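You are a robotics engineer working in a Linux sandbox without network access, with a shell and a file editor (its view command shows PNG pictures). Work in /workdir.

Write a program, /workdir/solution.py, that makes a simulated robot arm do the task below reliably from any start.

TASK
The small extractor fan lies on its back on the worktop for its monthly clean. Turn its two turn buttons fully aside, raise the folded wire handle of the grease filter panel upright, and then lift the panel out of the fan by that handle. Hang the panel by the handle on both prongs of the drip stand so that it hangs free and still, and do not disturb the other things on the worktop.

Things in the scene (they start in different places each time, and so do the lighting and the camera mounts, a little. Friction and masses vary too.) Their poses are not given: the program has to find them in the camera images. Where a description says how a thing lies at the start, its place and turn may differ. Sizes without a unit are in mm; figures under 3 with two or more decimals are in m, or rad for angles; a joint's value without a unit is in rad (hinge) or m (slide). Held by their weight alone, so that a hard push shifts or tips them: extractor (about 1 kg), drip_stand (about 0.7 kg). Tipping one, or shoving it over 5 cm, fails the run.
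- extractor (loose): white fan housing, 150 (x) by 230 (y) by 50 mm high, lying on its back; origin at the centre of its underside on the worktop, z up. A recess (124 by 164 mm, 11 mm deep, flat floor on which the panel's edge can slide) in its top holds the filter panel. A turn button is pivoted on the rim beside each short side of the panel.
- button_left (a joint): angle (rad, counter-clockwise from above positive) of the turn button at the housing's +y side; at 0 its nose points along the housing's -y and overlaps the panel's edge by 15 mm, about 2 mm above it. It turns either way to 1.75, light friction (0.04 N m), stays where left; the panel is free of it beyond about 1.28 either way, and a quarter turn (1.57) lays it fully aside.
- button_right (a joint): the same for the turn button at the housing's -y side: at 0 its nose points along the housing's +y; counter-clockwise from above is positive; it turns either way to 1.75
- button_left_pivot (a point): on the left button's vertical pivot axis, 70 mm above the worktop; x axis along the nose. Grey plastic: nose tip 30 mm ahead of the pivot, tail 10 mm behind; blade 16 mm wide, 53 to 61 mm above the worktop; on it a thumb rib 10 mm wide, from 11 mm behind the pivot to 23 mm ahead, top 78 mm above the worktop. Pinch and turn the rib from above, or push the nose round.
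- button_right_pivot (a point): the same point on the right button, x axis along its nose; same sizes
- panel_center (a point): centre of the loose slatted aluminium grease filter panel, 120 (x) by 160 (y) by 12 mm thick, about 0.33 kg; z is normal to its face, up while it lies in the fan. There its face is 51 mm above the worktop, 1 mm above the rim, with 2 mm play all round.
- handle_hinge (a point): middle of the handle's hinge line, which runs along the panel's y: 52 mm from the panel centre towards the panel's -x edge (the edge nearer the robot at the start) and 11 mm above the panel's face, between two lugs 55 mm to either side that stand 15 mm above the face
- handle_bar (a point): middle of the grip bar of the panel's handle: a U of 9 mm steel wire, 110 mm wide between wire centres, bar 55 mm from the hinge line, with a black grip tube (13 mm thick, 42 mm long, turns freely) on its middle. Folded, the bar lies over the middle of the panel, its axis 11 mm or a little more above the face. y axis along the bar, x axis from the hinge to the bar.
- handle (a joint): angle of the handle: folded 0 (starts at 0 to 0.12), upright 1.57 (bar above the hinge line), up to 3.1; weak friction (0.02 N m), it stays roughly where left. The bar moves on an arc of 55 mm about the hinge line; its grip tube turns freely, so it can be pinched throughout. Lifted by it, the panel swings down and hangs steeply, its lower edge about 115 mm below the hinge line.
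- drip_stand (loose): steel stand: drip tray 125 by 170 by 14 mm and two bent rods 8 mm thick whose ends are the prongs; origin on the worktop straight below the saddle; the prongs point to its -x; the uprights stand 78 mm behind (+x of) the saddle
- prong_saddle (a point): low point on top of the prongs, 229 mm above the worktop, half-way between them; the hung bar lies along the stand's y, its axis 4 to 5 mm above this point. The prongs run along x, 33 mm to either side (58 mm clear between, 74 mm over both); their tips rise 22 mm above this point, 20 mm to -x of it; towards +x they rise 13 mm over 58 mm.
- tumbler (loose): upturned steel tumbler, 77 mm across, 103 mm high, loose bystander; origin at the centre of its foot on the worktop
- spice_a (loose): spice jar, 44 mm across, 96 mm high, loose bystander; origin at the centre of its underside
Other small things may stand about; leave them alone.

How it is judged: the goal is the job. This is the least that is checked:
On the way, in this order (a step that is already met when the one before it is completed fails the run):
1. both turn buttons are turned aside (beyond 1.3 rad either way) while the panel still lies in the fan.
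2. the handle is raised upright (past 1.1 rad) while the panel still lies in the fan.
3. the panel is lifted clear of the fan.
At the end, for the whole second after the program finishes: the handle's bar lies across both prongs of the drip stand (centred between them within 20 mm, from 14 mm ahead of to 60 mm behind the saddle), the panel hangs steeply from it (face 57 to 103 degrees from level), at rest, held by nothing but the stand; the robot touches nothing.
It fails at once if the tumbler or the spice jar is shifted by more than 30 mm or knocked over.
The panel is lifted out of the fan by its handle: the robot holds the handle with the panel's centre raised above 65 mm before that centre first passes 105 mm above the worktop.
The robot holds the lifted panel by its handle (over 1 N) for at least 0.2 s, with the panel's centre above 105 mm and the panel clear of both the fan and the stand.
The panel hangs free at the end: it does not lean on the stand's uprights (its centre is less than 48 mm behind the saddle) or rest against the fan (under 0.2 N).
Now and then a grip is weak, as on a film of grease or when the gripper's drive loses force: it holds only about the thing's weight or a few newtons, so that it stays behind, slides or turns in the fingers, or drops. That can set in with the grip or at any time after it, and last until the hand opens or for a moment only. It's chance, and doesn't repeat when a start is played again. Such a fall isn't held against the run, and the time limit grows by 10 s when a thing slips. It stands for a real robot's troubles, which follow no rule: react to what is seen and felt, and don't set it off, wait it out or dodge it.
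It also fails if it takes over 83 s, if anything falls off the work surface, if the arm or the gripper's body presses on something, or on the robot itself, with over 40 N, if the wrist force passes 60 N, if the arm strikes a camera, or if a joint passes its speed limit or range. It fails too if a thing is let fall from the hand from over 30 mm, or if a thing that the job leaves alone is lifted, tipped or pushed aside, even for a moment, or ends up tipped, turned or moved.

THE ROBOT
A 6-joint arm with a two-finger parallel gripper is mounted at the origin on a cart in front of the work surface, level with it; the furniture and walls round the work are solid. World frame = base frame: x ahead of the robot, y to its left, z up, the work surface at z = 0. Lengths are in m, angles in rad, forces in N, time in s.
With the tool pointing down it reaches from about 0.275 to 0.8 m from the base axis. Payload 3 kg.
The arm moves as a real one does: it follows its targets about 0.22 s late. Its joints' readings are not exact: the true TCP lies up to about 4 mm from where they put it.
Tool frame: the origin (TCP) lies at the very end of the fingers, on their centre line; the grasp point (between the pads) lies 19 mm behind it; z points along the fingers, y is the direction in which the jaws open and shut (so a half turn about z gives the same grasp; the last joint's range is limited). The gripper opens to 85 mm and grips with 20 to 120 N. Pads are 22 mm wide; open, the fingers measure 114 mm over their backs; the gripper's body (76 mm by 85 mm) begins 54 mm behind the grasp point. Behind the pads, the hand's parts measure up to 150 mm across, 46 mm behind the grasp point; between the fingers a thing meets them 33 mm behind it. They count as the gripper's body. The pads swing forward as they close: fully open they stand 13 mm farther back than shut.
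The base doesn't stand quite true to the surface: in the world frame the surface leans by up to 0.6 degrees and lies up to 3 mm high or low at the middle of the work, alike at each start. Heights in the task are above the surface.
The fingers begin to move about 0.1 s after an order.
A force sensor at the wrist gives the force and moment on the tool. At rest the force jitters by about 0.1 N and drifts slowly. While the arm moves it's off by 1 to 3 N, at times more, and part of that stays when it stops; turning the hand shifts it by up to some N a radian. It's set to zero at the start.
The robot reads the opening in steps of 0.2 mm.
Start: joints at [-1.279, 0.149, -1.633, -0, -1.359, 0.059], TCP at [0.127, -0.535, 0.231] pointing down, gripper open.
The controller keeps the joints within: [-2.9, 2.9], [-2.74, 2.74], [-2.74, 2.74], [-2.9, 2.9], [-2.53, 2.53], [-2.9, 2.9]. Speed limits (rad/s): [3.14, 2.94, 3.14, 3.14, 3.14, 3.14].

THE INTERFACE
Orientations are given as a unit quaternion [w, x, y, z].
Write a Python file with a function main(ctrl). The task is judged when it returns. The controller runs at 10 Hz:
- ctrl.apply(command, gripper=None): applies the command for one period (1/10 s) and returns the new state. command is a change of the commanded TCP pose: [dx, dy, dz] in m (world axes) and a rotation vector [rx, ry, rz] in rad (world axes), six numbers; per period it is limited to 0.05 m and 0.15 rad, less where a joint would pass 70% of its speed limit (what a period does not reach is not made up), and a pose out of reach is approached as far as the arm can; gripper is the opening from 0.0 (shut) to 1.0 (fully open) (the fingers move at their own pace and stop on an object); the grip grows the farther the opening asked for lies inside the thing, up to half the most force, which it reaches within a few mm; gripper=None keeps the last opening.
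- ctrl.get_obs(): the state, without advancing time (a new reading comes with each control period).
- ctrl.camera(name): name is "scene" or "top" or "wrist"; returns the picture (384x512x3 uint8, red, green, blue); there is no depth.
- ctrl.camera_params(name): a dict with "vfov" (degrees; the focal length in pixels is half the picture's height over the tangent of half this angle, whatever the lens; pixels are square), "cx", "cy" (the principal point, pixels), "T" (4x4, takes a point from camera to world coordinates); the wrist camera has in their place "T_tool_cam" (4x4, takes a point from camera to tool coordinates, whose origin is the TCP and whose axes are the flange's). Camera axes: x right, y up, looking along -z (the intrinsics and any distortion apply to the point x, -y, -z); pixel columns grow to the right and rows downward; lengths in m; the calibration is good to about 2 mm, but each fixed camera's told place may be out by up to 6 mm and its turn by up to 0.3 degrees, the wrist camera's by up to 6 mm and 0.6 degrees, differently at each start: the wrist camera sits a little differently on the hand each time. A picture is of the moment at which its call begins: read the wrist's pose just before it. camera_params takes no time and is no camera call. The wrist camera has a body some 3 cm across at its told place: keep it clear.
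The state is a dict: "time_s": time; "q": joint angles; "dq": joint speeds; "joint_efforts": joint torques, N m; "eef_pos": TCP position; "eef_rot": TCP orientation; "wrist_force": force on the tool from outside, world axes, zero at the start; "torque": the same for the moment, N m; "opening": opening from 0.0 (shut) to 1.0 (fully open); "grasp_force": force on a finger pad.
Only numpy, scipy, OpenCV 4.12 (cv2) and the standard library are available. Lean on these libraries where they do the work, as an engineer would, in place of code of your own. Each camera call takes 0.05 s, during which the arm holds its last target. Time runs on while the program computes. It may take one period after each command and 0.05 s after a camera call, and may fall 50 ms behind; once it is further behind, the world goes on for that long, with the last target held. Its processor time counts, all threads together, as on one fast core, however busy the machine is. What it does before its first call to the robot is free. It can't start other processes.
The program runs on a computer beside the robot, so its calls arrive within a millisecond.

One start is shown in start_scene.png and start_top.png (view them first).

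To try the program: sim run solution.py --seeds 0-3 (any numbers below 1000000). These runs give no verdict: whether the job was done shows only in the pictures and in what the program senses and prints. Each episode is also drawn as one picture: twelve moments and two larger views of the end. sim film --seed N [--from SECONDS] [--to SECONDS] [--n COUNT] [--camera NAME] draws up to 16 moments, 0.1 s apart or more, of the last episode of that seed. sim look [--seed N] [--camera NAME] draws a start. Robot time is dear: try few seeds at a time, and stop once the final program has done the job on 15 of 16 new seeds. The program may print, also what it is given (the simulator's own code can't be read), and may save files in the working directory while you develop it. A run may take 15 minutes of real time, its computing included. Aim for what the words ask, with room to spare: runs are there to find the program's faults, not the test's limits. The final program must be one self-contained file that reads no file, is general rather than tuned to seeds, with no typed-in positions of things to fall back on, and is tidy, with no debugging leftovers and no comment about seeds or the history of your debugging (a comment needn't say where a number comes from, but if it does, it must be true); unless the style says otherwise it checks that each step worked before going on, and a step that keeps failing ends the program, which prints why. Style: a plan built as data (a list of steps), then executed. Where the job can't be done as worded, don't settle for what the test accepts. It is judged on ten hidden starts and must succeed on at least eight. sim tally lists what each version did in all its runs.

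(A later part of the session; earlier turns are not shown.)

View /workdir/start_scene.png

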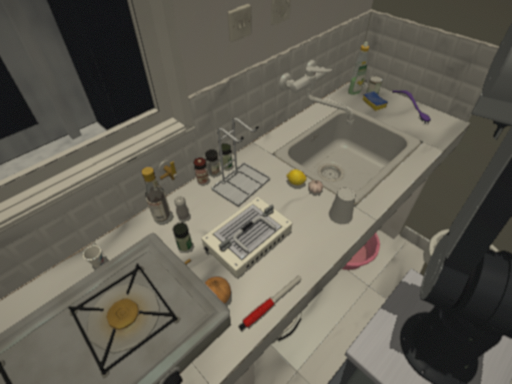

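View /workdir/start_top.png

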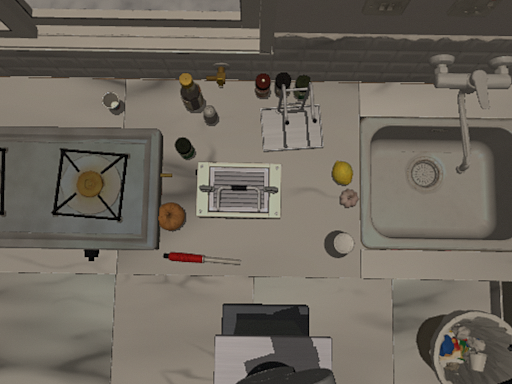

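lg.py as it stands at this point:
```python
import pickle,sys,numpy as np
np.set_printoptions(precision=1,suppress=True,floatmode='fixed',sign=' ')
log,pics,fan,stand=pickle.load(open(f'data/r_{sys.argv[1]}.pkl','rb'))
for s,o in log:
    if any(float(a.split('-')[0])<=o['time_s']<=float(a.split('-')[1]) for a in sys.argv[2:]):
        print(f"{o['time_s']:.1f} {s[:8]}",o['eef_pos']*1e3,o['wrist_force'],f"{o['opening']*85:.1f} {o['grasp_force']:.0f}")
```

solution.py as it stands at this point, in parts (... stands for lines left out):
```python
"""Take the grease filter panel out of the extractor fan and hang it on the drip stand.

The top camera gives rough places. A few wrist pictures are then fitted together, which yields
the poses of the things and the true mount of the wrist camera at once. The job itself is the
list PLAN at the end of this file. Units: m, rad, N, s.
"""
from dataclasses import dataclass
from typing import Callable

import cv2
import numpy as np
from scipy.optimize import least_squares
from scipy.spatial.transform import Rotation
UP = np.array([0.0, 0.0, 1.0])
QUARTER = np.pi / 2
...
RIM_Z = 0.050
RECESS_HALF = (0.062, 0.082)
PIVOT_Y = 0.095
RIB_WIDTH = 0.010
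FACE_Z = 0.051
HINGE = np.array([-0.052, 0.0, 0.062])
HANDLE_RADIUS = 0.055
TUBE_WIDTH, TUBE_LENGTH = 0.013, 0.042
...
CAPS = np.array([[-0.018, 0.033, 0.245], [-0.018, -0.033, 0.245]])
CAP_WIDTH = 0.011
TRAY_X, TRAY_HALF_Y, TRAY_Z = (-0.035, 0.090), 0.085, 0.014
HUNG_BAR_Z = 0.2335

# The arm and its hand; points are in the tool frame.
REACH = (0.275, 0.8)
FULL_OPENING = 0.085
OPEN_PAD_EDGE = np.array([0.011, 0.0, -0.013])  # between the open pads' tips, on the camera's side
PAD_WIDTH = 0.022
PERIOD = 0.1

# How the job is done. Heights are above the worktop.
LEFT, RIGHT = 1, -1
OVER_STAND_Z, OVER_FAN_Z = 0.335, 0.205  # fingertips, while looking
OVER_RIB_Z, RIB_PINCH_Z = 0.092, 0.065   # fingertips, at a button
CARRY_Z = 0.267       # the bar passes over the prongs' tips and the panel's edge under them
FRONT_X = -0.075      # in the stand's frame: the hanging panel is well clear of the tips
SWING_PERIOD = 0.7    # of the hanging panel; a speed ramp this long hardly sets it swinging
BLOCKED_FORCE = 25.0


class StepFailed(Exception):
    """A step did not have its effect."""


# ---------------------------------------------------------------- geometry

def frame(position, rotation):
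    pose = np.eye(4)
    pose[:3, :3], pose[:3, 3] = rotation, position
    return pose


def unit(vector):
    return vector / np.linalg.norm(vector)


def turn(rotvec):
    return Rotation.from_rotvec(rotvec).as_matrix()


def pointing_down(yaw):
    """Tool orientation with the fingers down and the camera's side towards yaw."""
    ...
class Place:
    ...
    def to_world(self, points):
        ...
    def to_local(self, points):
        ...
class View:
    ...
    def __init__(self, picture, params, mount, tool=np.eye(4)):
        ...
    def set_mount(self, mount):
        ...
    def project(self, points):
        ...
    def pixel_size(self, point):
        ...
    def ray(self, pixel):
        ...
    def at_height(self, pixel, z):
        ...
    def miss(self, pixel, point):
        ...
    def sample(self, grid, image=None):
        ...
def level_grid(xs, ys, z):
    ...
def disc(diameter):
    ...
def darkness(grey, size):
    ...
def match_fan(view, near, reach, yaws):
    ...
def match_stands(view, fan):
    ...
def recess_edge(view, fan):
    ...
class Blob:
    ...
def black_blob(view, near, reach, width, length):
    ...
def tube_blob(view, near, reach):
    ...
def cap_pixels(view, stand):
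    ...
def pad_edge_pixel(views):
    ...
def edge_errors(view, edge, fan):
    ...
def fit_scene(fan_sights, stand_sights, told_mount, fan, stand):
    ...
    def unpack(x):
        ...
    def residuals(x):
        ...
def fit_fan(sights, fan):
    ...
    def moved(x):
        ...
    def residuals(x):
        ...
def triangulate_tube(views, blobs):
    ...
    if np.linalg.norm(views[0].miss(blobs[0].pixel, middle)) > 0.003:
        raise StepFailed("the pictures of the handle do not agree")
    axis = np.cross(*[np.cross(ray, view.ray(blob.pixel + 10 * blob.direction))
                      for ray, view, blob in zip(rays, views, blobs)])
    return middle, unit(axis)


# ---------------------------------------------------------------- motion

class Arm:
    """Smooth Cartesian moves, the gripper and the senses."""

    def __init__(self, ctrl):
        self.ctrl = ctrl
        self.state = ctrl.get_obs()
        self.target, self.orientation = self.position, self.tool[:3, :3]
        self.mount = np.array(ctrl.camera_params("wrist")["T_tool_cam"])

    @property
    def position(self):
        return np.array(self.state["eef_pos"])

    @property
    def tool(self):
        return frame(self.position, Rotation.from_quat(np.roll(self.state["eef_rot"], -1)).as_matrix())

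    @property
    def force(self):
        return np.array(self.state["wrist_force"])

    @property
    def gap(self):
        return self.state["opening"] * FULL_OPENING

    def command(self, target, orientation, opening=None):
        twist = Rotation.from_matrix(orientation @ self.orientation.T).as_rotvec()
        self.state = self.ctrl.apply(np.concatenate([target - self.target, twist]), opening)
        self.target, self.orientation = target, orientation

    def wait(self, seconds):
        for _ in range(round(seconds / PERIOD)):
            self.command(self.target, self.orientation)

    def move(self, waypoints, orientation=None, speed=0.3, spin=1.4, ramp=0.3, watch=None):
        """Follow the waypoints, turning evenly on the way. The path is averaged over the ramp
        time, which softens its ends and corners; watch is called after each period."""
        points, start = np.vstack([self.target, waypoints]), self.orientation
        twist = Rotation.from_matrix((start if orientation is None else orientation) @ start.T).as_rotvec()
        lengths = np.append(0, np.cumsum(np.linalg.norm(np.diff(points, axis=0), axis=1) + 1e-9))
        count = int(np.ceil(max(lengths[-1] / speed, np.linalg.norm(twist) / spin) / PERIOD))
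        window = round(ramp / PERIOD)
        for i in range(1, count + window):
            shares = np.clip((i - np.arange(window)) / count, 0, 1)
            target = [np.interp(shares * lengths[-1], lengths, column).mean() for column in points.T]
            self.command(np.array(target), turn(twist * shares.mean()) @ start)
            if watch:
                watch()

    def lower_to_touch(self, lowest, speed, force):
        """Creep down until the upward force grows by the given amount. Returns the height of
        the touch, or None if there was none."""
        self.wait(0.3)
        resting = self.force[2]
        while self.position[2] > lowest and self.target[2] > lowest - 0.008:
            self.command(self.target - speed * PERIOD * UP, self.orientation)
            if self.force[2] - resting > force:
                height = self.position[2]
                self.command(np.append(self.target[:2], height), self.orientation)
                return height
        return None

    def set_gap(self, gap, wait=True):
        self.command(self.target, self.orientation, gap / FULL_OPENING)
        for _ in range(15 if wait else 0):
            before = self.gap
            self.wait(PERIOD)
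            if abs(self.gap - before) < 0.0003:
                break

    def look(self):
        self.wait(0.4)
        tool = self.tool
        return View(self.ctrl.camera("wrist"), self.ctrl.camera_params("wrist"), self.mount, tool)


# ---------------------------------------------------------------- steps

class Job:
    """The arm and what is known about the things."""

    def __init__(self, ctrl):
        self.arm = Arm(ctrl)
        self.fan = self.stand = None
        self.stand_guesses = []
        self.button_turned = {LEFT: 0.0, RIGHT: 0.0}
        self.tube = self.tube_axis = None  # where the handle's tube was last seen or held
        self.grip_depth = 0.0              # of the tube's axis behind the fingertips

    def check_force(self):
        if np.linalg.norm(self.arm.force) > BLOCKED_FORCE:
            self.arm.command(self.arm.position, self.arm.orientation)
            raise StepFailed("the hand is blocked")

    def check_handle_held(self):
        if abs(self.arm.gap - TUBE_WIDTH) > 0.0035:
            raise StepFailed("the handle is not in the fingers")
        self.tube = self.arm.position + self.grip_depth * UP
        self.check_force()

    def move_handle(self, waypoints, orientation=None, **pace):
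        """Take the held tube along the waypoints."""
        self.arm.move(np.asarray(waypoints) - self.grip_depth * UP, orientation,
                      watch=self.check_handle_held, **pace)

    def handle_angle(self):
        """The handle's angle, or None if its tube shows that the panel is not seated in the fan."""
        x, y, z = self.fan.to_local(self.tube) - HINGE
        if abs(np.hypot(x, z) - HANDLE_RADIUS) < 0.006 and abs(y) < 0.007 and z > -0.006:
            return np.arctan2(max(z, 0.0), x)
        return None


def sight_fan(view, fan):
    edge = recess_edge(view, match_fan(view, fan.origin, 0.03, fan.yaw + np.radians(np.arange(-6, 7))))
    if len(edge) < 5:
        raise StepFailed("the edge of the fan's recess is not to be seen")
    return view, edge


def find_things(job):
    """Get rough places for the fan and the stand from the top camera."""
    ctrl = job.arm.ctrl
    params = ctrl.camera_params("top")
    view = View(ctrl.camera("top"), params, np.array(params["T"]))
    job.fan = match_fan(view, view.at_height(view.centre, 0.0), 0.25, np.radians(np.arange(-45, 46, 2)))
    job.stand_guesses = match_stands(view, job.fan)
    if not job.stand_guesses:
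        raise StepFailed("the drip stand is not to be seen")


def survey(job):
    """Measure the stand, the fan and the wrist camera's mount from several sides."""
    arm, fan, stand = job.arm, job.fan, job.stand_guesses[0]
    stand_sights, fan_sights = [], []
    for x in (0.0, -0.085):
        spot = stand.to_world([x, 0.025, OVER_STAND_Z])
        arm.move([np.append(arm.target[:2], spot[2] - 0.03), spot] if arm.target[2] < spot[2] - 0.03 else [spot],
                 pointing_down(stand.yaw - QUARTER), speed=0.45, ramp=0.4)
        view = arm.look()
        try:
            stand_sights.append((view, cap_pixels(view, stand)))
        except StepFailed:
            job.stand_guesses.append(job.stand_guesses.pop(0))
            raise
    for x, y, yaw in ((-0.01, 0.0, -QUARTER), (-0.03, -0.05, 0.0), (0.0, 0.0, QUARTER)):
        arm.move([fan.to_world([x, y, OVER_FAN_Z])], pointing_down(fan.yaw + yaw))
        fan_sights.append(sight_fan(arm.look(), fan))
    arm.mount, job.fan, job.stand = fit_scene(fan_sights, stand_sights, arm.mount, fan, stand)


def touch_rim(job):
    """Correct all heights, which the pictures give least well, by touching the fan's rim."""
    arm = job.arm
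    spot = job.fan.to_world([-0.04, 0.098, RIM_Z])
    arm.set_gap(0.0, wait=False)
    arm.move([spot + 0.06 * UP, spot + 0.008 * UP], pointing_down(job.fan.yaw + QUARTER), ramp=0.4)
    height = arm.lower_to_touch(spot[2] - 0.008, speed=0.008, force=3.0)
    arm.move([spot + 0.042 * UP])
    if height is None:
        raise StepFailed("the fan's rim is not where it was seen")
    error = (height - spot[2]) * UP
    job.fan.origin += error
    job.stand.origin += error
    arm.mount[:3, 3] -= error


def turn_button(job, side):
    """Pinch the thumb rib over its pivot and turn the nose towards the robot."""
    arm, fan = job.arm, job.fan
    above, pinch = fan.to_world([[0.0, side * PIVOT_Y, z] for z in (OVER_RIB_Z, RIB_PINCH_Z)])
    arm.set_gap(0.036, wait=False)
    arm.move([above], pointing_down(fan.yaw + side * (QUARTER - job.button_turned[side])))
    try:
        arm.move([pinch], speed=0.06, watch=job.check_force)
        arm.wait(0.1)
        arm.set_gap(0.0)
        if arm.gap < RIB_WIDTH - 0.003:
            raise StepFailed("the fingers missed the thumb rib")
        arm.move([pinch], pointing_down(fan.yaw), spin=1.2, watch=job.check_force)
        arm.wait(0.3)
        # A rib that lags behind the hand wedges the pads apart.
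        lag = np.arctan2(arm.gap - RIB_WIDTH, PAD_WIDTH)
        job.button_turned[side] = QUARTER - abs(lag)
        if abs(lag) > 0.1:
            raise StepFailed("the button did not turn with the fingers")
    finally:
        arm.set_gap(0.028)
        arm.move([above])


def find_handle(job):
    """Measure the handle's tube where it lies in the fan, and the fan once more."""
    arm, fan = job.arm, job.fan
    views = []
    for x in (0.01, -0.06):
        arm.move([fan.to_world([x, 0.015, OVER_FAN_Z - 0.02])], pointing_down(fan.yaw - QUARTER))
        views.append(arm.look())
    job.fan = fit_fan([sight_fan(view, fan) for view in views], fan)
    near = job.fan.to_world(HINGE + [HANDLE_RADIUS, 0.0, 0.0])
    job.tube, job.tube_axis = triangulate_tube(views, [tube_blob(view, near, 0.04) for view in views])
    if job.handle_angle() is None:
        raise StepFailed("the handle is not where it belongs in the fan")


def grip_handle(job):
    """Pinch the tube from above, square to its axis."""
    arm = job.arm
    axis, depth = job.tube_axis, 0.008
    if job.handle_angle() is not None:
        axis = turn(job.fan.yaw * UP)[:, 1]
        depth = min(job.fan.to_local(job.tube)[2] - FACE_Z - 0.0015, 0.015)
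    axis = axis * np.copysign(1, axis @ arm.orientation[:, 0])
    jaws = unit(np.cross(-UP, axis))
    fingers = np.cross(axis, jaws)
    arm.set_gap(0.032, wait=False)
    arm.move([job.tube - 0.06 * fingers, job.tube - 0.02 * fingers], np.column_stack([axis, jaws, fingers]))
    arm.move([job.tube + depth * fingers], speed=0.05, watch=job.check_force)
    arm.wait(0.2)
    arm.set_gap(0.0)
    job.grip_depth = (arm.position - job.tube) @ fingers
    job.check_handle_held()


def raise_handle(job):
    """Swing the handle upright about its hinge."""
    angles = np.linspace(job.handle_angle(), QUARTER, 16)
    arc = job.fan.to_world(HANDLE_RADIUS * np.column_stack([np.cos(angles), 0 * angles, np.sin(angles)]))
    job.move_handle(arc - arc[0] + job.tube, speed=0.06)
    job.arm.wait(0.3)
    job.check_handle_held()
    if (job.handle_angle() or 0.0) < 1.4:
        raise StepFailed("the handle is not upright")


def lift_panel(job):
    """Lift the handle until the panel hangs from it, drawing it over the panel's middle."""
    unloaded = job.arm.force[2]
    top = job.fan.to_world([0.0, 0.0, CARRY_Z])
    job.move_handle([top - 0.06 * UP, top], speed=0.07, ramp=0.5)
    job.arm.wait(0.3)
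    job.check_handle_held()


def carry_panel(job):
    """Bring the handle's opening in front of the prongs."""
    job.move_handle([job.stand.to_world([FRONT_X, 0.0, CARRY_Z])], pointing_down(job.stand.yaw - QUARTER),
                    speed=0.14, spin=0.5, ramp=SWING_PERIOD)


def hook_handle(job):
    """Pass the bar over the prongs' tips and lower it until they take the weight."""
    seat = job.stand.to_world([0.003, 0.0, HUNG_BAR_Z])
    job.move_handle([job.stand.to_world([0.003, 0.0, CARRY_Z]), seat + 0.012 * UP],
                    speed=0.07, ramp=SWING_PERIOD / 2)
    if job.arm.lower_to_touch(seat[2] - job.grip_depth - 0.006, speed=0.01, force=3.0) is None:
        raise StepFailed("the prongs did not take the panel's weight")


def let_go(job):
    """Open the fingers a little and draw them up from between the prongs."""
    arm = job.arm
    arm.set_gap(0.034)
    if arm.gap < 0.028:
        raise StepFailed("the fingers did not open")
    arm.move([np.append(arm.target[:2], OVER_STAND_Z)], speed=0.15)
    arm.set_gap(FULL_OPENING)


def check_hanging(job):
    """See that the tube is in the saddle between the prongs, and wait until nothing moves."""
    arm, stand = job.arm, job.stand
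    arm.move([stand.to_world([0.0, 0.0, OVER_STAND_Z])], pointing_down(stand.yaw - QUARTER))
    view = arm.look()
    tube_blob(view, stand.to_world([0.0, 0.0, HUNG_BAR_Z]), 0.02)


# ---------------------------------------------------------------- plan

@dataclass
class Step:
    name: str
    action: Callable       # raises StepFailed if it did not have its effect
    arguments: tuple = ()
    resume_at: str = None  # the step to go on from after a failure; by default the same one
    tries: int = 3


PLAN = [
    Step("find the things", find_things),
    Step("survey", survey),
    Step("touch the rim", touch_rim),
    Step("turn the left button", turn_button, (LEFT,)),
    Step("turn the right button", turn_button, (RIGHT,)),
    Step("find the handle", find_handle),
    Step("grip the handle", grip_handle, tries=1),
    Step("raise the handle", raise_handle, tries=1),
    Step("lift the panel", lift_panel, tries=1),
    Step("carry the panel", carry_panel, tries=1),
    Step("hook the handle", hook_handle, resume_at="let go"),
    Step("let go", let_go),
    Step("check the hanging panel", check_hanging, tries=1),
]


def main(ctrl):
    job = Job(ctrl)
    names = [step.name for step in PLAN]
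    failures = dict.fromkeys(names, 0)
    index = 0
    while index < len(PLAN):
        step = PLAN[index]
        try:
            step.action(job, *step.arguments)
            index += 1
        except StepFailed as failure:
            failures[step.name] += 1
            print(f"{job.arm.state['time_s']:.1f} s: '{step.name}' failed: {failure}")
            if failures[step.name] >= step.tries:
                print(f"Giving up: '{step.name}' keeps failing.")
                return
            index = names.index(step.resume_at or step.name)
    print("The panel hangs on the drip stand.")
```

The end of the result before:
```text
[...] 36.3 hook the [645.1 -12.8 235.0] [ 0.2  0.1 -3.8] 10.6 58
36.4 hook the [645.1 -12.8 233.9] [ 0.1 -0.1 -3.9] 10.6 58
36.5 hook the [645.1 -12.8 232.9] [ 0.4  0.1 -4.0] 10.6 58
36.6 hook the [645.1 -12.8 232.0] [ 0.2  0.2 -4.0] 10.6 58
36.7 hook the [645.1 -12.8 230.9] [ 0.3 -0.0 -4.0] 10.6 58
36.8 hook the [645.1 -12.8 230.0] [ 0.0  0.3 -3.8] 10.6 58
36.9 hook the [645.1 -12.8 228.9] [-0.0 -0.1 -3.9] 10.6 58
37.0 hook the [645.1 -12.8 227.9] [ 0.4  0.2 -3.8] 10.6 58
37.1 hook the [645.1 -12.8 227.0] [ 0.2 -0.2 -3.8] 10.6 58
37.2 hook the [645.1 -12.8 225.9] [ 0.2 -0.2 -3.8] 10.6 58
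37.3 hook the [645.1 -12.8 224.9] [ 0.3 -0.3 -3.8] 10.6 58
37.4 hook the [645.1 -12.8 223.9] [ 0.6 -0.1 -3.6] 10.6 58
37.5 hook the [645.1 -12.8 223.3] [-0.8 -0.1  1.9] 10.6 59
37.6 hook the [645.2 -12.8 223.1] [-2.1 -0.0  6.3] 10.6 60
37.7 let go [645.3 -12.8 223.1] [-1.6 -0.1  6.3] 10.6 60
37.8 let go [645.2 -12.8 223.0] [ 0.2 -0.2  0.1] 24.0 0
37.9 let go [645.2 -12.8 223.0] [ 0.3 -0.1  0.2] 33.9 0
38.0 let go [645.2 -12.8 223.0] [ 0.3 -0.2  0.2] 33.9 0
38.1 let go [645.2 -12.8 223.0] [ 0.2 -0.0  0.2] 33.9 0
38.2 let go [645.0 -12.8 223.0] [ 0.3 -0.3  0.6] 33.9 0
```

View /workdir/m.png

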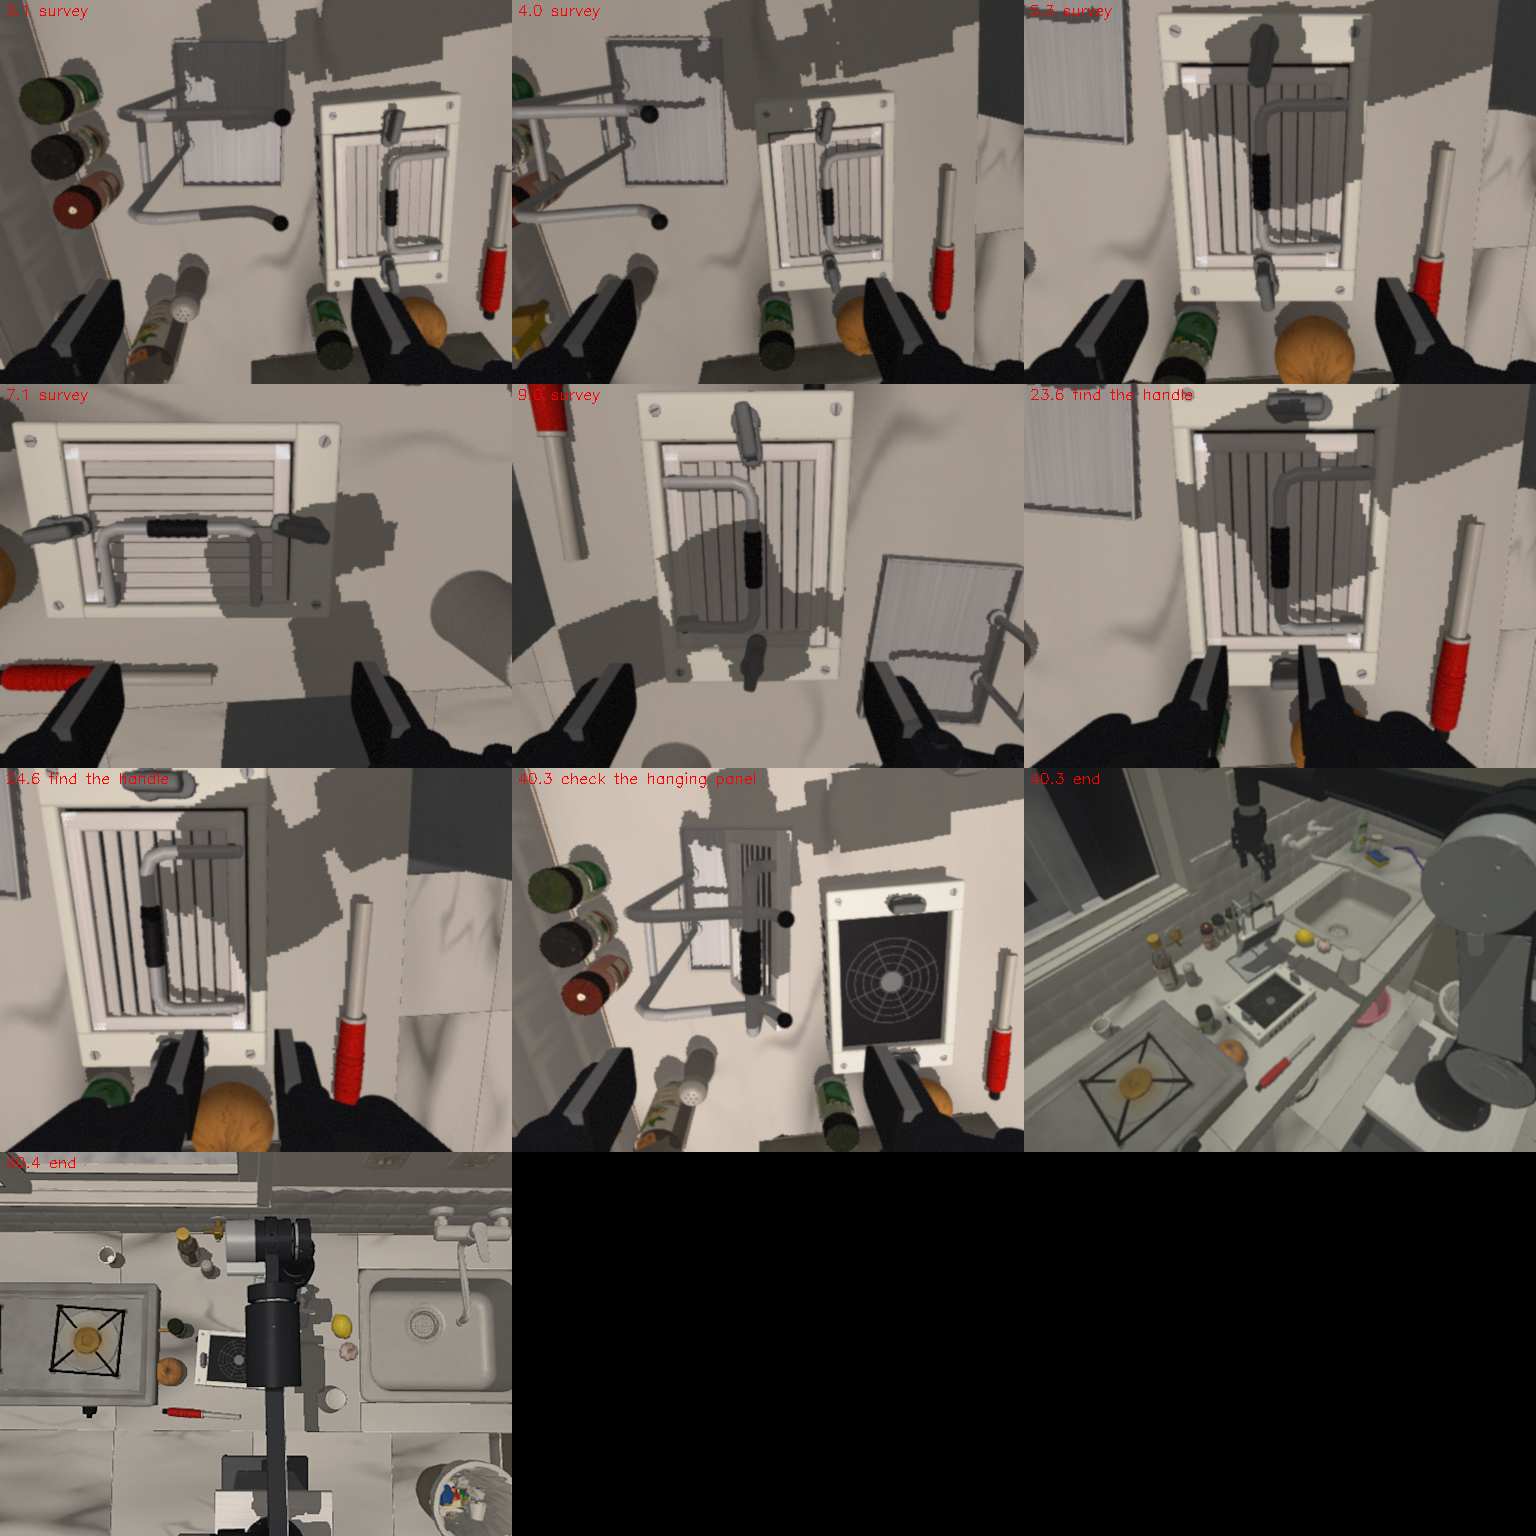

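```bash
cd /workdir; python3 lg.py 91995 23.2-23.7 24.3-24.7; cat > t4.py <<'E'
from solution import *
import pickle,sys
np.set_printoptions(precision=2,suppress=True,linewidth=160)
def pose(o): return frame(o['eef_pos'],Rotation.from_quat(o['eef_rot'],scalar_first=True).as_matrix())
log,pics,fan,stand=pickle.load(open(f'data/r_{sys.argv[1]}.pkl','rb')); fan=Place(*fan)
M=pics[-1][5]; print((np.linalg.inv(pics[1][5])@M)*1e3)
for s,n,o,p,im,_ in pics[1:8]:
    v=View(im,p,M,pose(o)); _,e=sight_fan(v,fan)
    r=least_squares(lambda x:np.array(edge_errors(v,e,Place(fan.origin+x[:3],fan.yaw+x[3])))/.0004,np.zeros(4),loss='soft_l1')
    b=tube_blob(v,fan.to_world([0,0,.063]),.03)
    print(s,r.x*1e3,r.fun,fan.to_local(v.at_height(b.pixel,fan.origin[2]+.063))*1e3,o['dq']*1e3)
E
python3 t4.py 91995
```

```text
23.2 find the [ 510.8   96.2  178.5] [-0.5  0.9  0.4] 27.9 0
23.3 find the [ 511.8  102.1  183.9] [-0.6  0.4  0.1] 27.9 0
23.4 find the [ 512.4  105.4  186.9] [ 0.2  0.1  0.3] 27.9 0
23.5 find the [ 512.4  107.2  188.3] [-0.0  0.7 -0.2] 27.9 0
23.6 find the [ 512.2  109.2  189.1] [ 0.4 -0.2 -0.4] 27.9 0
24.4 find the [ 447.8  117.2  190.3] [-0.7  0.1  0.2] 27.9 0
24.5 find the [ 444.3  117.2  189.7] [-0.5 -0.3  0.0] 27.9 0
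24.6 find the [ 442.8  117.1  189.1] [ 0.0  0.3  0.3] 27.9 0
[[ 999.98    2.25   -5.32   -3.5 ]
 [  -2.25 1000.      0.11    2.92]
 [   5.32   -0.1   999.99   -4.9 ]
 [   0.      0.      0.   1000.  ]]
survey [ 4.13 -2.66  4.38  4.04] [ 0.13 -0.54 -0.71  0.37  0.69  0.02  0.62  0.18 -0.18 -0.62] [ 5.17  2.14 63.  ] [20.79 43.65 30.91  0.69 -5.67 26.03]
survey [ 2.07 -2.38  4.5   5.11] [-0.22 -0.31 -0.4   0.4   0.31  0.22  0.03  0.83  0.07 -1.11] [ 4.74  2.11 63.  ] [  3.69 -34.52 -45.07   1.12  16.31   5.24]
survey [ 1.04  0.   -0.3   8.32] [ 2.61  2.28 -2.56 -0.92 -0.25 -0.15 -0.61  1.76 -0.2 ] [ 3.93  1.35 63.  ] [  8.76  -3.39 -20.21  -1.38  19.04   7.24]
survey [-0.01 -0.29  0.41  2.17] [-0.59 -0.92  0.79  0.47  0.14  1.57  0.06 -0.5  -0.51] [ 2.82  1.08 63.  ] [-32.46  -1.43  -2.66  -1.84   0.02 -67.13]
survey [ 0.24 -0.02  2.58  3.06] [-0.16  0.09  0.82  0.05 -0.2  -0.46 -0.47  0.33  0.11] [ 3.6  -1.39 63.  ] [ 31.01  32.88  31.31   0.79  -0.34 -57.39]
find the handle [ 0.32 -0.59  0.85 -5.41] [-0.88 -0.32  1.14  0.21  1.19 -0.03 -1.08] [ 4.01  1.99 63.  ] [ 35.76  -0.22  12.21  -0.53 -10.1   70.92]
find the handle [-0.01  0.35 -0.78  2.62] [ 0.61 -0.19 -0.48 -0.01  0.2  -0.09  0.35 -0.27  0.02 -0.09] [ 2.64  1.21 63.  ] [  4.14 -16.57 -27.77   0.24   0.63   7.03]
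```

```bash
cd /workdir; python3 - <<'E'
s=open('solution.py').read()
a=s.index('# ---------------------------------------------------------------- motion')
s=s[:a]+'''# ---------------------------------------------------------------- motion

class Arm:
    """Smooth Cartesian moves, the gripper and the senses."""

    def __init__(self, ctrl):
        self.ctrl = ctrl
        self.state = ctrl.get_obs()
        self.target, self.orientation = self.position, self.tool[:3, :3]
        self.mount = np.array(ctrl.camera_params("wrist")["T_tool_cam"])

    @property
    def position(self):
        return np.array(self.state["eef_pos"])

    @property
    def tool(self):
        return frame(self.position, Rotation.from_quat(np.roll(self.state["eef_rot"], -1)).as_matrix())

    @property
    def force(self):
        return np.array(self.state["wrist_force"])

    @property
    def gap(self):
        return self.state["opening"] * FULL_OPENING

    def holds(self, width):
        return abs(self.gap + PAD_SQUASH - width) < 0.004

    def command(self, target, orientation, opening=None):
        twist = Rotation.from_matrix(orientation @ self.orientation.T).as_rotvec()
        self.state = self.ctrl.apply(np.concatenate([target - self.target, twist]), opening)
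        self.target, self.orientation = target, orientation

    def wait(self, seconds):
        for _ in range(round(seconds / PERIOD)):
            self.command(self.target, self.orientation)

    def settle(self, joint_speed=0.03):
        for _ in range(10):
            self.wait(PERIOD)
            if np.abs(self.state["dq"]).max() < joint_speed:
                break

    def move(self, waypoints, orientation=None, speed=0.3, spin=1.4, ramp=0.3, gentle=False, watch=None):
        """Follow the waypoints, turning evenly on the way; watch is called after each period.

        The path is averaged over the ramp time, which softens its ends and corners. A gentle
        move gives way to outside forces, and fails if they still grow too large.
        """
        points, start = np.vstack([self.target, waypoints]), self.orientation
        end = start if orientation is None else orientation
        twist = Rotation.from_matrix(end @ start.T).as_rotvec()
        lengths = np.append(0, np.cumsum(np.linalg.norm(np.diff(points, axis=0), axis=1) + 1e-9))
        count = int(np.ceil(max(lengths[-1] / speed, np.linalg.norm(twist) / spin) / PERIOD))
        window = round(ramp / PERIOD)
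        give = np.zeros(3)
        for i in range(1, count + window):
            shares = np.clip((i - np.arange(window)) / count, 0, 1)
            target = [np.interp(shares * lengths[-1], lengths, column).mean() for column in points.T]
            self.command(target + give, turn(twist * shares.mean()) @ start)
            if watch:
                watch()
            if gentle:
                if np.linalg.norm(self.force) > BLOCKED_FORCE:
                    self.command(self.position + 0.003 * unit(self.force), self.orientation)
                    self.settle()
                    raise StepFailed("the hand is blocked")
                give += COMPLIANCE * (self.force - np.clip(self.force, -FREE_FORCE, FREE_FORCE))

    def creep_to_touch(self, distance, speed):
        """Creep along the fingers until something resists. Returns the TCP there, or None."""
        self.settle()
        ahead, resting = self.orientation[:, 2], self.force
        for _ in range(round((distance / speed + LAG) / PERIOD)):
            self.command(self.target + speed * PERIOD * ahead, self.orientation)
            if (resting - self.force) @ ahead > TOUCH_FORCE:
                touch = self.position
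                self.command(touch - 0.003 * ahead, self.orientation)  # brakes the lagging arm
                self.command(touch, self.orientation)
                return touch
        self.command(self.position, self.orientation)
        return None

    def set_gap(self, gap, wait=True):
        self.command(self.target, self.orientation, gap / FULL_OPENING)
        for _ in range(15 if wait else 0):
            before = self.gap
            self.wait(PERIOD)
            if abs(self.gap - before) < 0.0003:
                break

    def look(self):
        self.settle(0.012)
        tool = self.tool
        return View(self.ctrl.camera("wrist"), self.ctrl.camera_params("wrist"), self.mount, tool)


# ---------------------------------------------------------------- steps

class Job:
    """The arm and what is known about the things."""

    def __init__(self, ctrl):
        self.arm = Arm(ctrl)
        self.fan = self.stand = None
        self.stand_guesses = []
        self.button_turned = {LEFT: 0.0, RIGHT: 0.0}
        self.tube = self.tube_axis = None  # where the handle's tube was last seen or held
        self.grip_depth = 0.0              # of the tube's axis behind the fingertips

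    def check_handle_held(self):
        if not self.arm.holds(TUBE_WIDTH):
            raise HandleLost("the handle is not in the fingers")
        self.tube = self.arm.position - self.grip_depth * self.arm.orientation[:, 2]

    def move_handle(self, waypoints, orientation=None, **pace):
        """Take the held tube along the waypoints."""
        self.arm.move(np.asarray(waypoints) - self.grip_depth * UP, orientation,
                      gentle=True, watch=self.check_handle_held, **pace)
        self.arm.settle(0.06)
        self.check_handle_held()
        if np.linalg.norm(self.tube - waypoints[-1]) > 0.008:
            raise StepFailed("the handle was held back on its way")

    def handle_angle(self):
        """The handle's angle, or None if its tube shows that the panel is not seated in the fan."""
        x, y, z = self.fan.to_local(self.tube) - HINGE
        skew = np.linalg.norm(np.cross(self.tube_axis, turn(self.fan.yaw * UP)[:, 1]))
        if abs(np.hypot(x, z) - HANDLE_RADIUS) < 0.007 and abs(y) < 0.007 and z > -0.007 and skew < 0.15:
            return np.arctan2(max(z, 0.0), x)
        return None

    def across_prongs(self):
        """The nearer of the two tool orientations that lay the bar across the prongs."""
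        return pointing_down(self.stand.yaw + np.copysign(QUARTER, self.arm.orientation[1, 0]))


def sight_fan(view, fan):
    edge = recess_edge(view, match_fan(view, fan.origin, 0.03, fan.yaw + np.radians(np.arange(-6, 7))))
    if len(edge) < 5:
        raise StepFailed("the edge of the fan's recess is not to be seen")
    return view, edge


def find_things(job):
    """Get rough places for the fan and the stand from the top camera."""
    ctrl = job.arm.ctrl
    params = ctrl.camera_params("top")
    view = View(ctrl.camera("top"), params, np.array(params["T"]))
    job.fan = match_fan(view, view.at_height(view.centre, 0.0), 0.25, np.radians(np.arange(-45, 46, 2)))
    job.stand_guesses = match_stands(view, job.fan)
    if not job.stand_guesses:
        raise StepFailed("the drip stand is not to be seen")


def survey(job):
    """Measure the stand, the fan and the wrist camera's mount from several sides."""
    arm, fan, stand = job.arm, job.fan, job.stand_guesses[0]
    stand_sights, fan_sights = [], []
    for x in (0.0, -0.085):
        spot = stand.to_world([x, 0.025, OVER_STAND_Z])
        arm.move([at_level(arm.target, spot[2]), spot], pointing_down(stand.yaw - QUARTER),
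                 speed=0.45, ramp=0.4)
        view = arm.look()
        try:
            stand_sights.append((view, cap_pixels(view, stand)))
        except StepFailed:
            job.stand_guesses.append(job.stand_guesses.pop(0))
            raise
    for x, y, yaw in ((-0.01, 0.0, -QUARTER), (-0.03, -0.05, 0.0), (0.0, 0.0, QUARTER)):
        arm.move([fan.to_world([x, y, OVER_FAN_Z])], pointing_down(fan.yaw + yaw))
        fan_sights.append(sight_fan(arm.look(), fan))
    arm.mount, job.fan, job.stand = fit_scene(fan_sights, stand_sights, arm.mount, fan, stand)


def touch_rim(job):
    """Correct all heights, which the pictures give least well, by touching the fan's rim."""
    arm = job.arm
    spot = job.fan.to_world([-0.04, 0.098, RIM_Z])
    arm.set_gap(0.0, wait=False)
    arm.move([spot + 0.06 * UP, spot + 0.007 * UP], pointing_down(job.fan.yaw + QUARTER), ramp=0.4)
    touch = arm.creep_to_touch(0.016, speed=0.005)
    arm.move([spot + 0.045 * UP])
    if touch is None:
        raise StepFailed("the fan's rim is not where it was seen")
    error = (touch[2] - spot[2]) * UP
    job.fan.origin += error
    job.stand.origin += error
    arm.mount[:3, 3] -= error


def turn_button(job, side):
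    """Pinch the thumb rib over its pivot and turn the nose towards the robot."""
    arm, fan = job.arm, job.fan
    above, pinch = fan.to_world([[0.0, side * PIVOT_Y, z] for z in (OVER_RIB_Z, RIB_PINCH_Z)])
    arm.set_gap(0.036, wait=False)
    arm.move([above], pointing_down(fan.yaw + side * (QUARTER - job.button_turned[side])))
    arm.settle(0.15)
    try:
        arm.move([pinch], speed=0.06, gentle=True)
        arm.settle(0.06)
        arm.set_gap(0.0)
        if arm.gap < RIB_WIDTH / 2:
            raise StepFailed("the fingers missed the thumb rib")
        arm.move([pinch], pointing_down(fan.yaw), spin=1.2, gentle=True)
        arm.settle(0.1)
        # A rib that lags behind the hand wedges the pads apart.
        lag = abs(np.arctan2(arm.gap + PAD_SQUASH - RIB_WIDTH, PAD_WIDTH))
        job.button_turned[side] = QUARTER - lag
        if lag > 0.1:
            raise StepFailed("the button did not turn with the fingers")
    finally:
        arm.set_gap(0.032)
        arm.move([above])


def measure_tube(job, near, yaw):
    """Triangulate the tube from two close pictures, and return the pictures."""
    views, orientation = [], pointing_down(yaw)
    away = orientation[:, 1] * np.copysign(1, orientation[:, 1] @ (near - job.stand.origin))
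    for offset in (0.085, 0.0):
        job.arm.move([near + offset * away + 0.125 * UP], orientation)
        views.append(job.arm.look())
    job.tube, job.tube_axis = triangulate_tube(views, [tube_blob(view, near, 0.03) for view in views])
    return views


def find_handle(job):
    """Measure the folded handle's tube, and the fan once more."""
    job.arm.set_gap(FULL_OPENING, wait=False)
    views = measure_tube(job, job.fan.to_world(HINGE + [HANDLE_RADIUS, 0.0, 0.0]), job.fan.yaw - QUARTER)
    job.fan = fit_fan([sight_fan(view, job.fan) for view in views], job.fan)
    if job.handle_angle() is None:
        raise StepFailed("the handle is not where it belongs in the fan")


def search_handle(job):
    arm = job.arm
    for yaw in (-QUARTER, 0):
      for x,y in ((0,0),(-0.12,0)):
        arm.move([at_level(job.tube + [x,y,0], OVER_STAND_Z)], pointing_down(yaw))
        arm.look()
    raise StepFailed("todo")


def grip_handle(job):
    """Pinch the tube from above, square to its axis."""
    arm = job.arm
    axis, depth = job.tube_axis, 0.008
    if job.handle_angle() is not None:
        axis = turn(job.fan.yaw * UP)[:, 1]
        depth = min(job.fan.to_local(job.tube)[2] - FACE_Z - 0.001, 0.015)
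    axis = axis * np.copysign(1, axis @ arm.orientation[:, 0])
    jaws = unit(np.cross(-UP, axis))
    fingers = np.cross(axis, jaws)
    arm.set_gap(0.032, wait=False)
    arm.move([job.tube - 0.06 * fingers, job.tube - 0.02 * fingers], np.column_stack([axis, jaws, fingers]))
    arm.move([job.tube + depth * fingers], speed=0.05, gentle=True)
    arm.settle()
    arm.set_gap(0.0)
    job.grip_depth = (arm.position - job.tube) @ fingers
    job.check_handle_held()


def raise_handle(job):
    """Swing the handle upright about its hinge."""
    angles = np.linspace(job.handle_angle(), QUARTER, 16)
    arc = job.fan.to_world(HANDLE_RADIUS * np.column_stack([np.cos(angles), 0 * angles, np.sin(angles)]))
    job.move_handle(arc - arc[0] + job.tube, speed=0.055)


def lift_panel(job):
    """Lift the handle until the panel hangs from it, drawing it over the panel's middle."""
    top = job.fan.to_world([0.0, 0.0, CARRY_Z])
    job.move_handle([top - 0.06 * UP, top], speed=0.08, ramp=0.5)


def carry_panel(job):
    """Bring the handle's opening in front of the prongs."""
    job.move_handle([job.stand.to_world([FRONT_X, 0.0, CARRY_Z])], job.across_prongs(),
                    speed=0.14, spin=0.6, ramp=SWING_PERIOD)


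def hook_handle(job):
    """Pass the bar over the prongs' tips and lower it until they take the weight."""
    job.move_handle(job.stand.to_world([[0.003, 0.0, CARRY_Z], [0.003, 0.0, HUNG_BAR_Z + 0.009]]),
                    speed=0.07, ramp=0.4)
    if job.arm.creep_to_touch(0.018, speed=0.01) is None:
        raise StepFailed("the prongs did not take the panel's weight")


def let_go(job):
    """Open the fingers a little and draw them straight up."""
    arm = job.arm
    arm.set_gap(0.034)
    if arm.gap < 0.028:
        raise StepFailed("the fingers did not open")
    arm.move([at_level(arm.target, OVER_STAND_Z)], speed=0.25, ramp=0.4)
    arm.set_gap(FULL_OPENING, wait=False)


def check_hanging(job):
    """See that the tube is in the saddle between the prongs, and wait until nothing moves."""
    arm, stand = job.arm, job.stand
    arm.move([stand.to_world([0.0, 0.0, OVER_STAND_Z])], job.across_prongs())
    view = arm.look()
    tube_blob(view, stand.to_world([0.0, 0.0, HUNG_BAR_Z]), 0.02)
    for _ in range(6): arm.look()


# ---------------------------------------------------------------- plan

def handle_folded(job):
    angle = job.handle_angle()
    return angle is not None and angle < 1.45


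@dataclass
class Step:
    name: str
    action: Callable          # raises StepFailed if it did not have its effect
    arguments: tuple = ()
    only_if: Callable = None
    tries: int = 3


OPEN_THE_FAN = [
    Step("find the things", find_things),
    Step("survey", survey),
    Step("touch the rim", touch_rim),
    Step("turn the left button", turn_button, (LEFT,)),
    Step("turn the right button", turn_button, (RIGHT,)),
    Step("find the handle", find_handle),
]
HANG_THE_PANEL = [
    Step("grip the handle", grip_handle),
    Step("raise the handle", raise_handle, only_if=handle_folded),
    Step("lift the panel", lift_panel),
    Step("carry the panel", carry_panel),
    Step("hook the handle", hook_handle),
    Step("let go", let_go),
    Step("check the hanging panel", check_hanging),
]
PLAN = OPEN_THE_FAN + HANG_THE_PANEL
PLAN_IF_HANDLE_LOST = [
    Step("withdraw the hand", let_go),
    Step("search for the handle", search_handle, tries=1),
] + HANG_THE_PANEL


def main(ctrl):
    job, steps, failures = Job(ctrl), list(PLAN), Counter()
    while steps:
        step = steps[0]
        try:
            if step.only_if is None or step.only_if(job):
                step.action(job, *step.arguments)
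            steps.pop(0)
        except StepFailed as failure:
            print(f"At {job.arm.state['time_s']:.1f} s '{step.name}' failed: {failure}.")
            failures[step.name] += 1
            if failures[step.name] >= step.tries:
                print(f"Giving up, as '{step.name}' keeps failing.")
                return
            if isinstance(failure, HandleLost):
                steps = list(PLAN_IF_HANDLE_LOST)
    print("The panel hangs on the drip stand.")
'''
s=s.replace("from dataclasses","from collections import Counter\nfrom dataclasses")
s=s.replace("PERIOD = 0.1\n","PAD_SQUASH = 0.002    # a firm grip reads this much narrower than the thing in it\nPERIOD, LAG = 0.1, 0.22\n",1)
s=s.replace("BLOCKED_FORCE = 25.0\n","TOUCH_FORCE, FREE_FORCE, BLOCKED_FORCE = 2.5, 5.0, 25.0\nCOMPLIANCE = 1.5e-5   # m given way per period, for each N beyond FREE_FORCE\n")
s=s.replace('''    """A step did not have its effect."""
''','''    """A step did not have its effect."""


class HandleLost(StepFailed):
    """The handle is not where it should be and has to be found again."""
''')
s=s.replace('''def turn(rotvec)''','''def at_level(point, z):
    return np.append(point[:2], z)


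def turn(rotvec)''',1)
open('solution.py','w').write(s)
E
cat > inj.py <<'E'

import os,json
_q=json.load(open('inj.json'))
def inject(s,g):
    if not hasattr(s,'todo'):
        i=0
        while True:
            try: os.close(os.open(f'data/lock{i}',os.O_CREAT|os.O_EXCL)); break
            except FileExistsError: i+=1
        s.todo=list(_q[i]); s.left=0; print('INJECT',s.todo)
    if s.todo and s.step.startswith(s.todo[0][0]) and s.n==s.todo[0][1]:
        s.todo.pop(0); s.left=3
    if s.left:
        s.left-=1; return 0.17 if s.left else (0.0 if g is None else g)
    return g
E
echo '[[["lift",10]],[["lift",21]],[["carry",7]],[["hook",3]]]' > inj.json; rm -f data/lock*; cat solution.py harness.py inj.py > dev_inj.py; sim run dev_inj.py --seeds 1-4
```

```text
seed 1: ran (41.66 s, 0.46 s of it while the program computed)
  peaks (forces smoothed over 0.04 s; joint_speed as a share of its limit): {'wrist_N': 18.13, 'joint_speed': 0.48}
  printed:
      0.0 find the things        F  0.0 fz  0.0 gap 85.0 
    INJECT [['lift', 10]]
     10.3 survey                 F  3.2 fz  0.2 gap 85.0 fan [471.9  77.1   1.4] -0.045 stand [642.2  29.5  -2.3] -0.142
     14.0 touch the rim          F 12.1 fz -0.2 gap  0.0 fan [471.9  77.1   3. ] -0.045 stand [642.2  29.5  -0.7] -0.142
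     18.6 turn the left button   F 18.5 fz -0.5 gap 32.1 
     24.3 turn the right button  F 15.4 fz -0.1 gap 32.1 
     27.6 find the handle        F  2.4 fz -0.2 gap 85.0 fan [472.   75.9   3. ] -0.050 stand [642.2  29.5  -0.7] -0.142 tube [ 2.9  2.8 61.6] [ 0.0558  0.9983 -0.0173] d 0.0
     29.9 grip the handle        F  1.8 fz  0.3 gap 10.6  tube [ 3.1  2.8 61.6] [ 0.0558  0.9983 -0.0173] d 8.9
     31.9 raise the handle       F  3.4 fz -2.2 gap 10.6 
     33.2 lift the panel         F  3.2 fz  0.6 gap  1.4 
    At 33.2 s 'lift the panel' failed: the handle is not in the fingers.
     34.7 withdraw the hand      F  1.7 fz  0.5 gap 33.9 
     40.2 search for the handle  F  2.1 fz  0.3 gap 85.0 fan [472.   75.9   3. ] -0.050 stand [642.2  29.5  -0.7] -0.142 tube [-20.5   0.8 171.6] [ 0.0558  0.9983 -0.0173] d 8.9
    At 40.2 s 'search for the handle' failed: todo.
    Giving up, as 'search for the handle' keeps failing.
    data/r_91771.pkl
seed 2: ran (34.42 s, 0.62 s of it while the program computed)
  peaks (forces smoothed over 0.04 s; joint_speed as a share of its limit): {'wrist_N': 18.71, 'joint_speed': 0.48}
  printed:
      0.0 find the things        F  0.0 fz  0.0 gap 85.0 
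    INJECT [['carry', 7]]
     10.5 survey                 F  2.8 fz -0.1 gap 85.0 fan [474.4  39.6   1.3] -0.075 stand [676.2  55.3  -2.9] -0.106
     14.2 touch the rim          F 11.7 fz -0.4 gap  0.0 fan [474.4  39.6   2.9] -0.075 stand [676.2  55.3  -1.3] -0.106
     18.8 turn the left button   F 19.5 fz -0.1 gap 32.1 
     24.5 turn the right button  F 13.3 fz -0.2 gap 32.1 
     27.9 find the handle        F  1.8 fz -0.1 gap 85.0 fan [473.4  38.9   2.9] -0.083 stand [676.2  55.3  -1.3] -0.106 tube [ 4.6  4.  52.4] [0.0763 0.9947 0.069 ] d 0.0
    At 27.9 s 'find the handle' failed: the handle is not where it belongs in the fan.
     30.4 find the handle        F  2.3 fz  0.0 gap 85.0 fan [473.4  38.9   2.9] -0.082 stand [676.2  55.3  -1.3] -0.106 tube [ 4.9  4.3 51.9] [0.0817 0.9952 0.0532] d 0.0
    At 30.4 s 'find the handle' failed: the handle is not where it belongs in the fan.
     32.9 find the handle        F  1.5 fz -0.3 gap 85.0 fan [473.4  38.9   2.9] -0.082 stand [676.2  55.3  -1.3] -0.106 tube [ 4.8  3.9 52.7] [0.0823 0.9958 0.0391] d 0.0
    At 32.9 s 'find the handle' failed: the handle is not where it belongs in the fan.
    Giving up, as 'find the handle' keeps failing.
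    data/r_78044.pkl
seed 3: ran (43.17 s, 0.57 s of it while the program computed)
  peaks (forces smoothed over 0.04 s; joint_speed as a share of its limit): {'wrist_N': 16.55, 'joint_speed': 0.47}
  printed:
      0.0 find the things        F  0.0 fz  0.0 gap 85.0 
    INJECT [['lift', 21]]
     10.6 survey                 F  3.1 fz -0.6 gap 85.0 fan [531.4 107.2   1.9] 0.118 stand [ 695.  -119.2   -2.8] 0.009
     14.4 touch the rim          F 10.7 fz -0.4 gap  0.0 fan [531.4 107.2   3.2] 0.118 stand [ 695.  -119.2   -1.5] 0.009
     19.0 turn the left button   F 16.4 fz -0.3 gap 32.1 
     24.7 turn the right button  F 13.9 fz  0.1 gap 32.1 
     28.1 find the handle        F  2.6 fz -0.2 gap 85.0 fan [530.9 106.4   3.2] 0.113 stand [ 695.  -119.2   -1.5] 0.009 tube [ 3.6  2.4 60.3] [-0.112   0.9937 -0.0012] d 0.0
     30.3 grip the handle        F  2.0 fz  0.1 gap 10.6  tube [ 3.7  2.4 60.3] [-0.112   0.9937 -0.0012] d 7.7
     32.3 raise the handle       F  3.5 fz -2.5 gap 10.6 
     34.7 lift the panel         F  4.6 fz -0.0 gap  1.4 
    At 34.7 s 'lift the panel' failed: the handle is not in the fingers.
     35.9 withdraw the hand      F  1.8 fz -0.3 gap 33.9 
     41.7 search for the handle  F  2.2 fz -0.3 gap 85.0 fan [530.9 106.4   3.2] 0.113 stand [ 695.  -119.2   -1.5] 0.009 tube [  0.4  -0.4 250.4] [-0.112   0.9937 -0.0012] d 7.7
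    At 41.7 s 'search for the handle' failed: todo.
    Giving up, as 'search for the handle' keeps failing.
    data/r_93294.pkl
seed 4: ran (45.49 s, 0.49 s of it while the program computed)
  peaks (forces smoothed over 0.04 s; joint_speed as a share of its limit): {'wrist_N': 17.67, 'joint_speed': 0.46}
  printed:
      0.0 find the things        F  0.0 fz  0.0 gap 85.0 
    INJECT [['hook', 3]]
     10.5 survey                 F  4.3 fz  0.1 gap 85.0 fan [483.    5.4   1.4] 0.102 stand [689.6 -30.9  -1.4] 0.001
     14.2 touch the rim          F 13.3 fz -0.2 gap  0.0 fan [483.    5.4   2.7] 0.102 stand [689.6 -30.9  -0.2] 0.001
     18.8 turn the left button   F 18.3 fz -0.8 gap 32.1 
     24.5 turn the right button  F 15.1 fz -0.2 gap 32.1 
     28.0 find the handle        F  2.9 fz  0.1 gap 85.0 fan [482.8   5.    2.7] 0.102 stand [689.6 -30.9  -0.2] 0.001 tube [ 3.7  2.3 56.3] [-0.1182  0.9889  0.09  ] d 0.0
     30.1 grip the handle        F  1.8 fz -0.3 gap 10.6  tube [ 3.9  2.1 56.3] [-0.1182  0.9889  0.09  ] d 3.5
     32.1 raise the handle       F  3.5 fz -2.7 gap 10.6 
     34.8 lift the panel         F  5.3 fz -4.5 gap 10.6 
     36.6 carry the panel        F  5.0 fz -4.4 gap 10.6 
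     37.2 hook the handle        F  4.8 fz -0.6 gap  1.4  bar [-57.5  -0.1 268.3]
    At 37.2 s 'hook the handle' failed: the handle is not in the fingers.
     38.4 withdraw the hand      F  1.0 fz -0.0 gap 33.9 
     44.0 search for the handle  F  2.2 fz -0.1 gap 85.0 fan [482.8   5.    2.7] 0.102 stand [689.6 -30.9  -0.2] 0.001 tube [138.9 -50.4 265.9] [-0.1182  0.9889  0.09  ] d 3.5
    At 44.0 s 'search for the handle' failed: todo.
    Giving up, as 'search for the handle' keeps failing.
    data/r_93961.pkl
seed 1 drawn, picture: /workdir/pics/film_8_1.png
seed 2 drawn, picture: /workdir/pics/film_8_2.png
seed 3 drawn, picture: /workdir/pics/film_8_3.png
seed 4 drawn, picture: /workdir/pics/film_8_4.png
4 run
```

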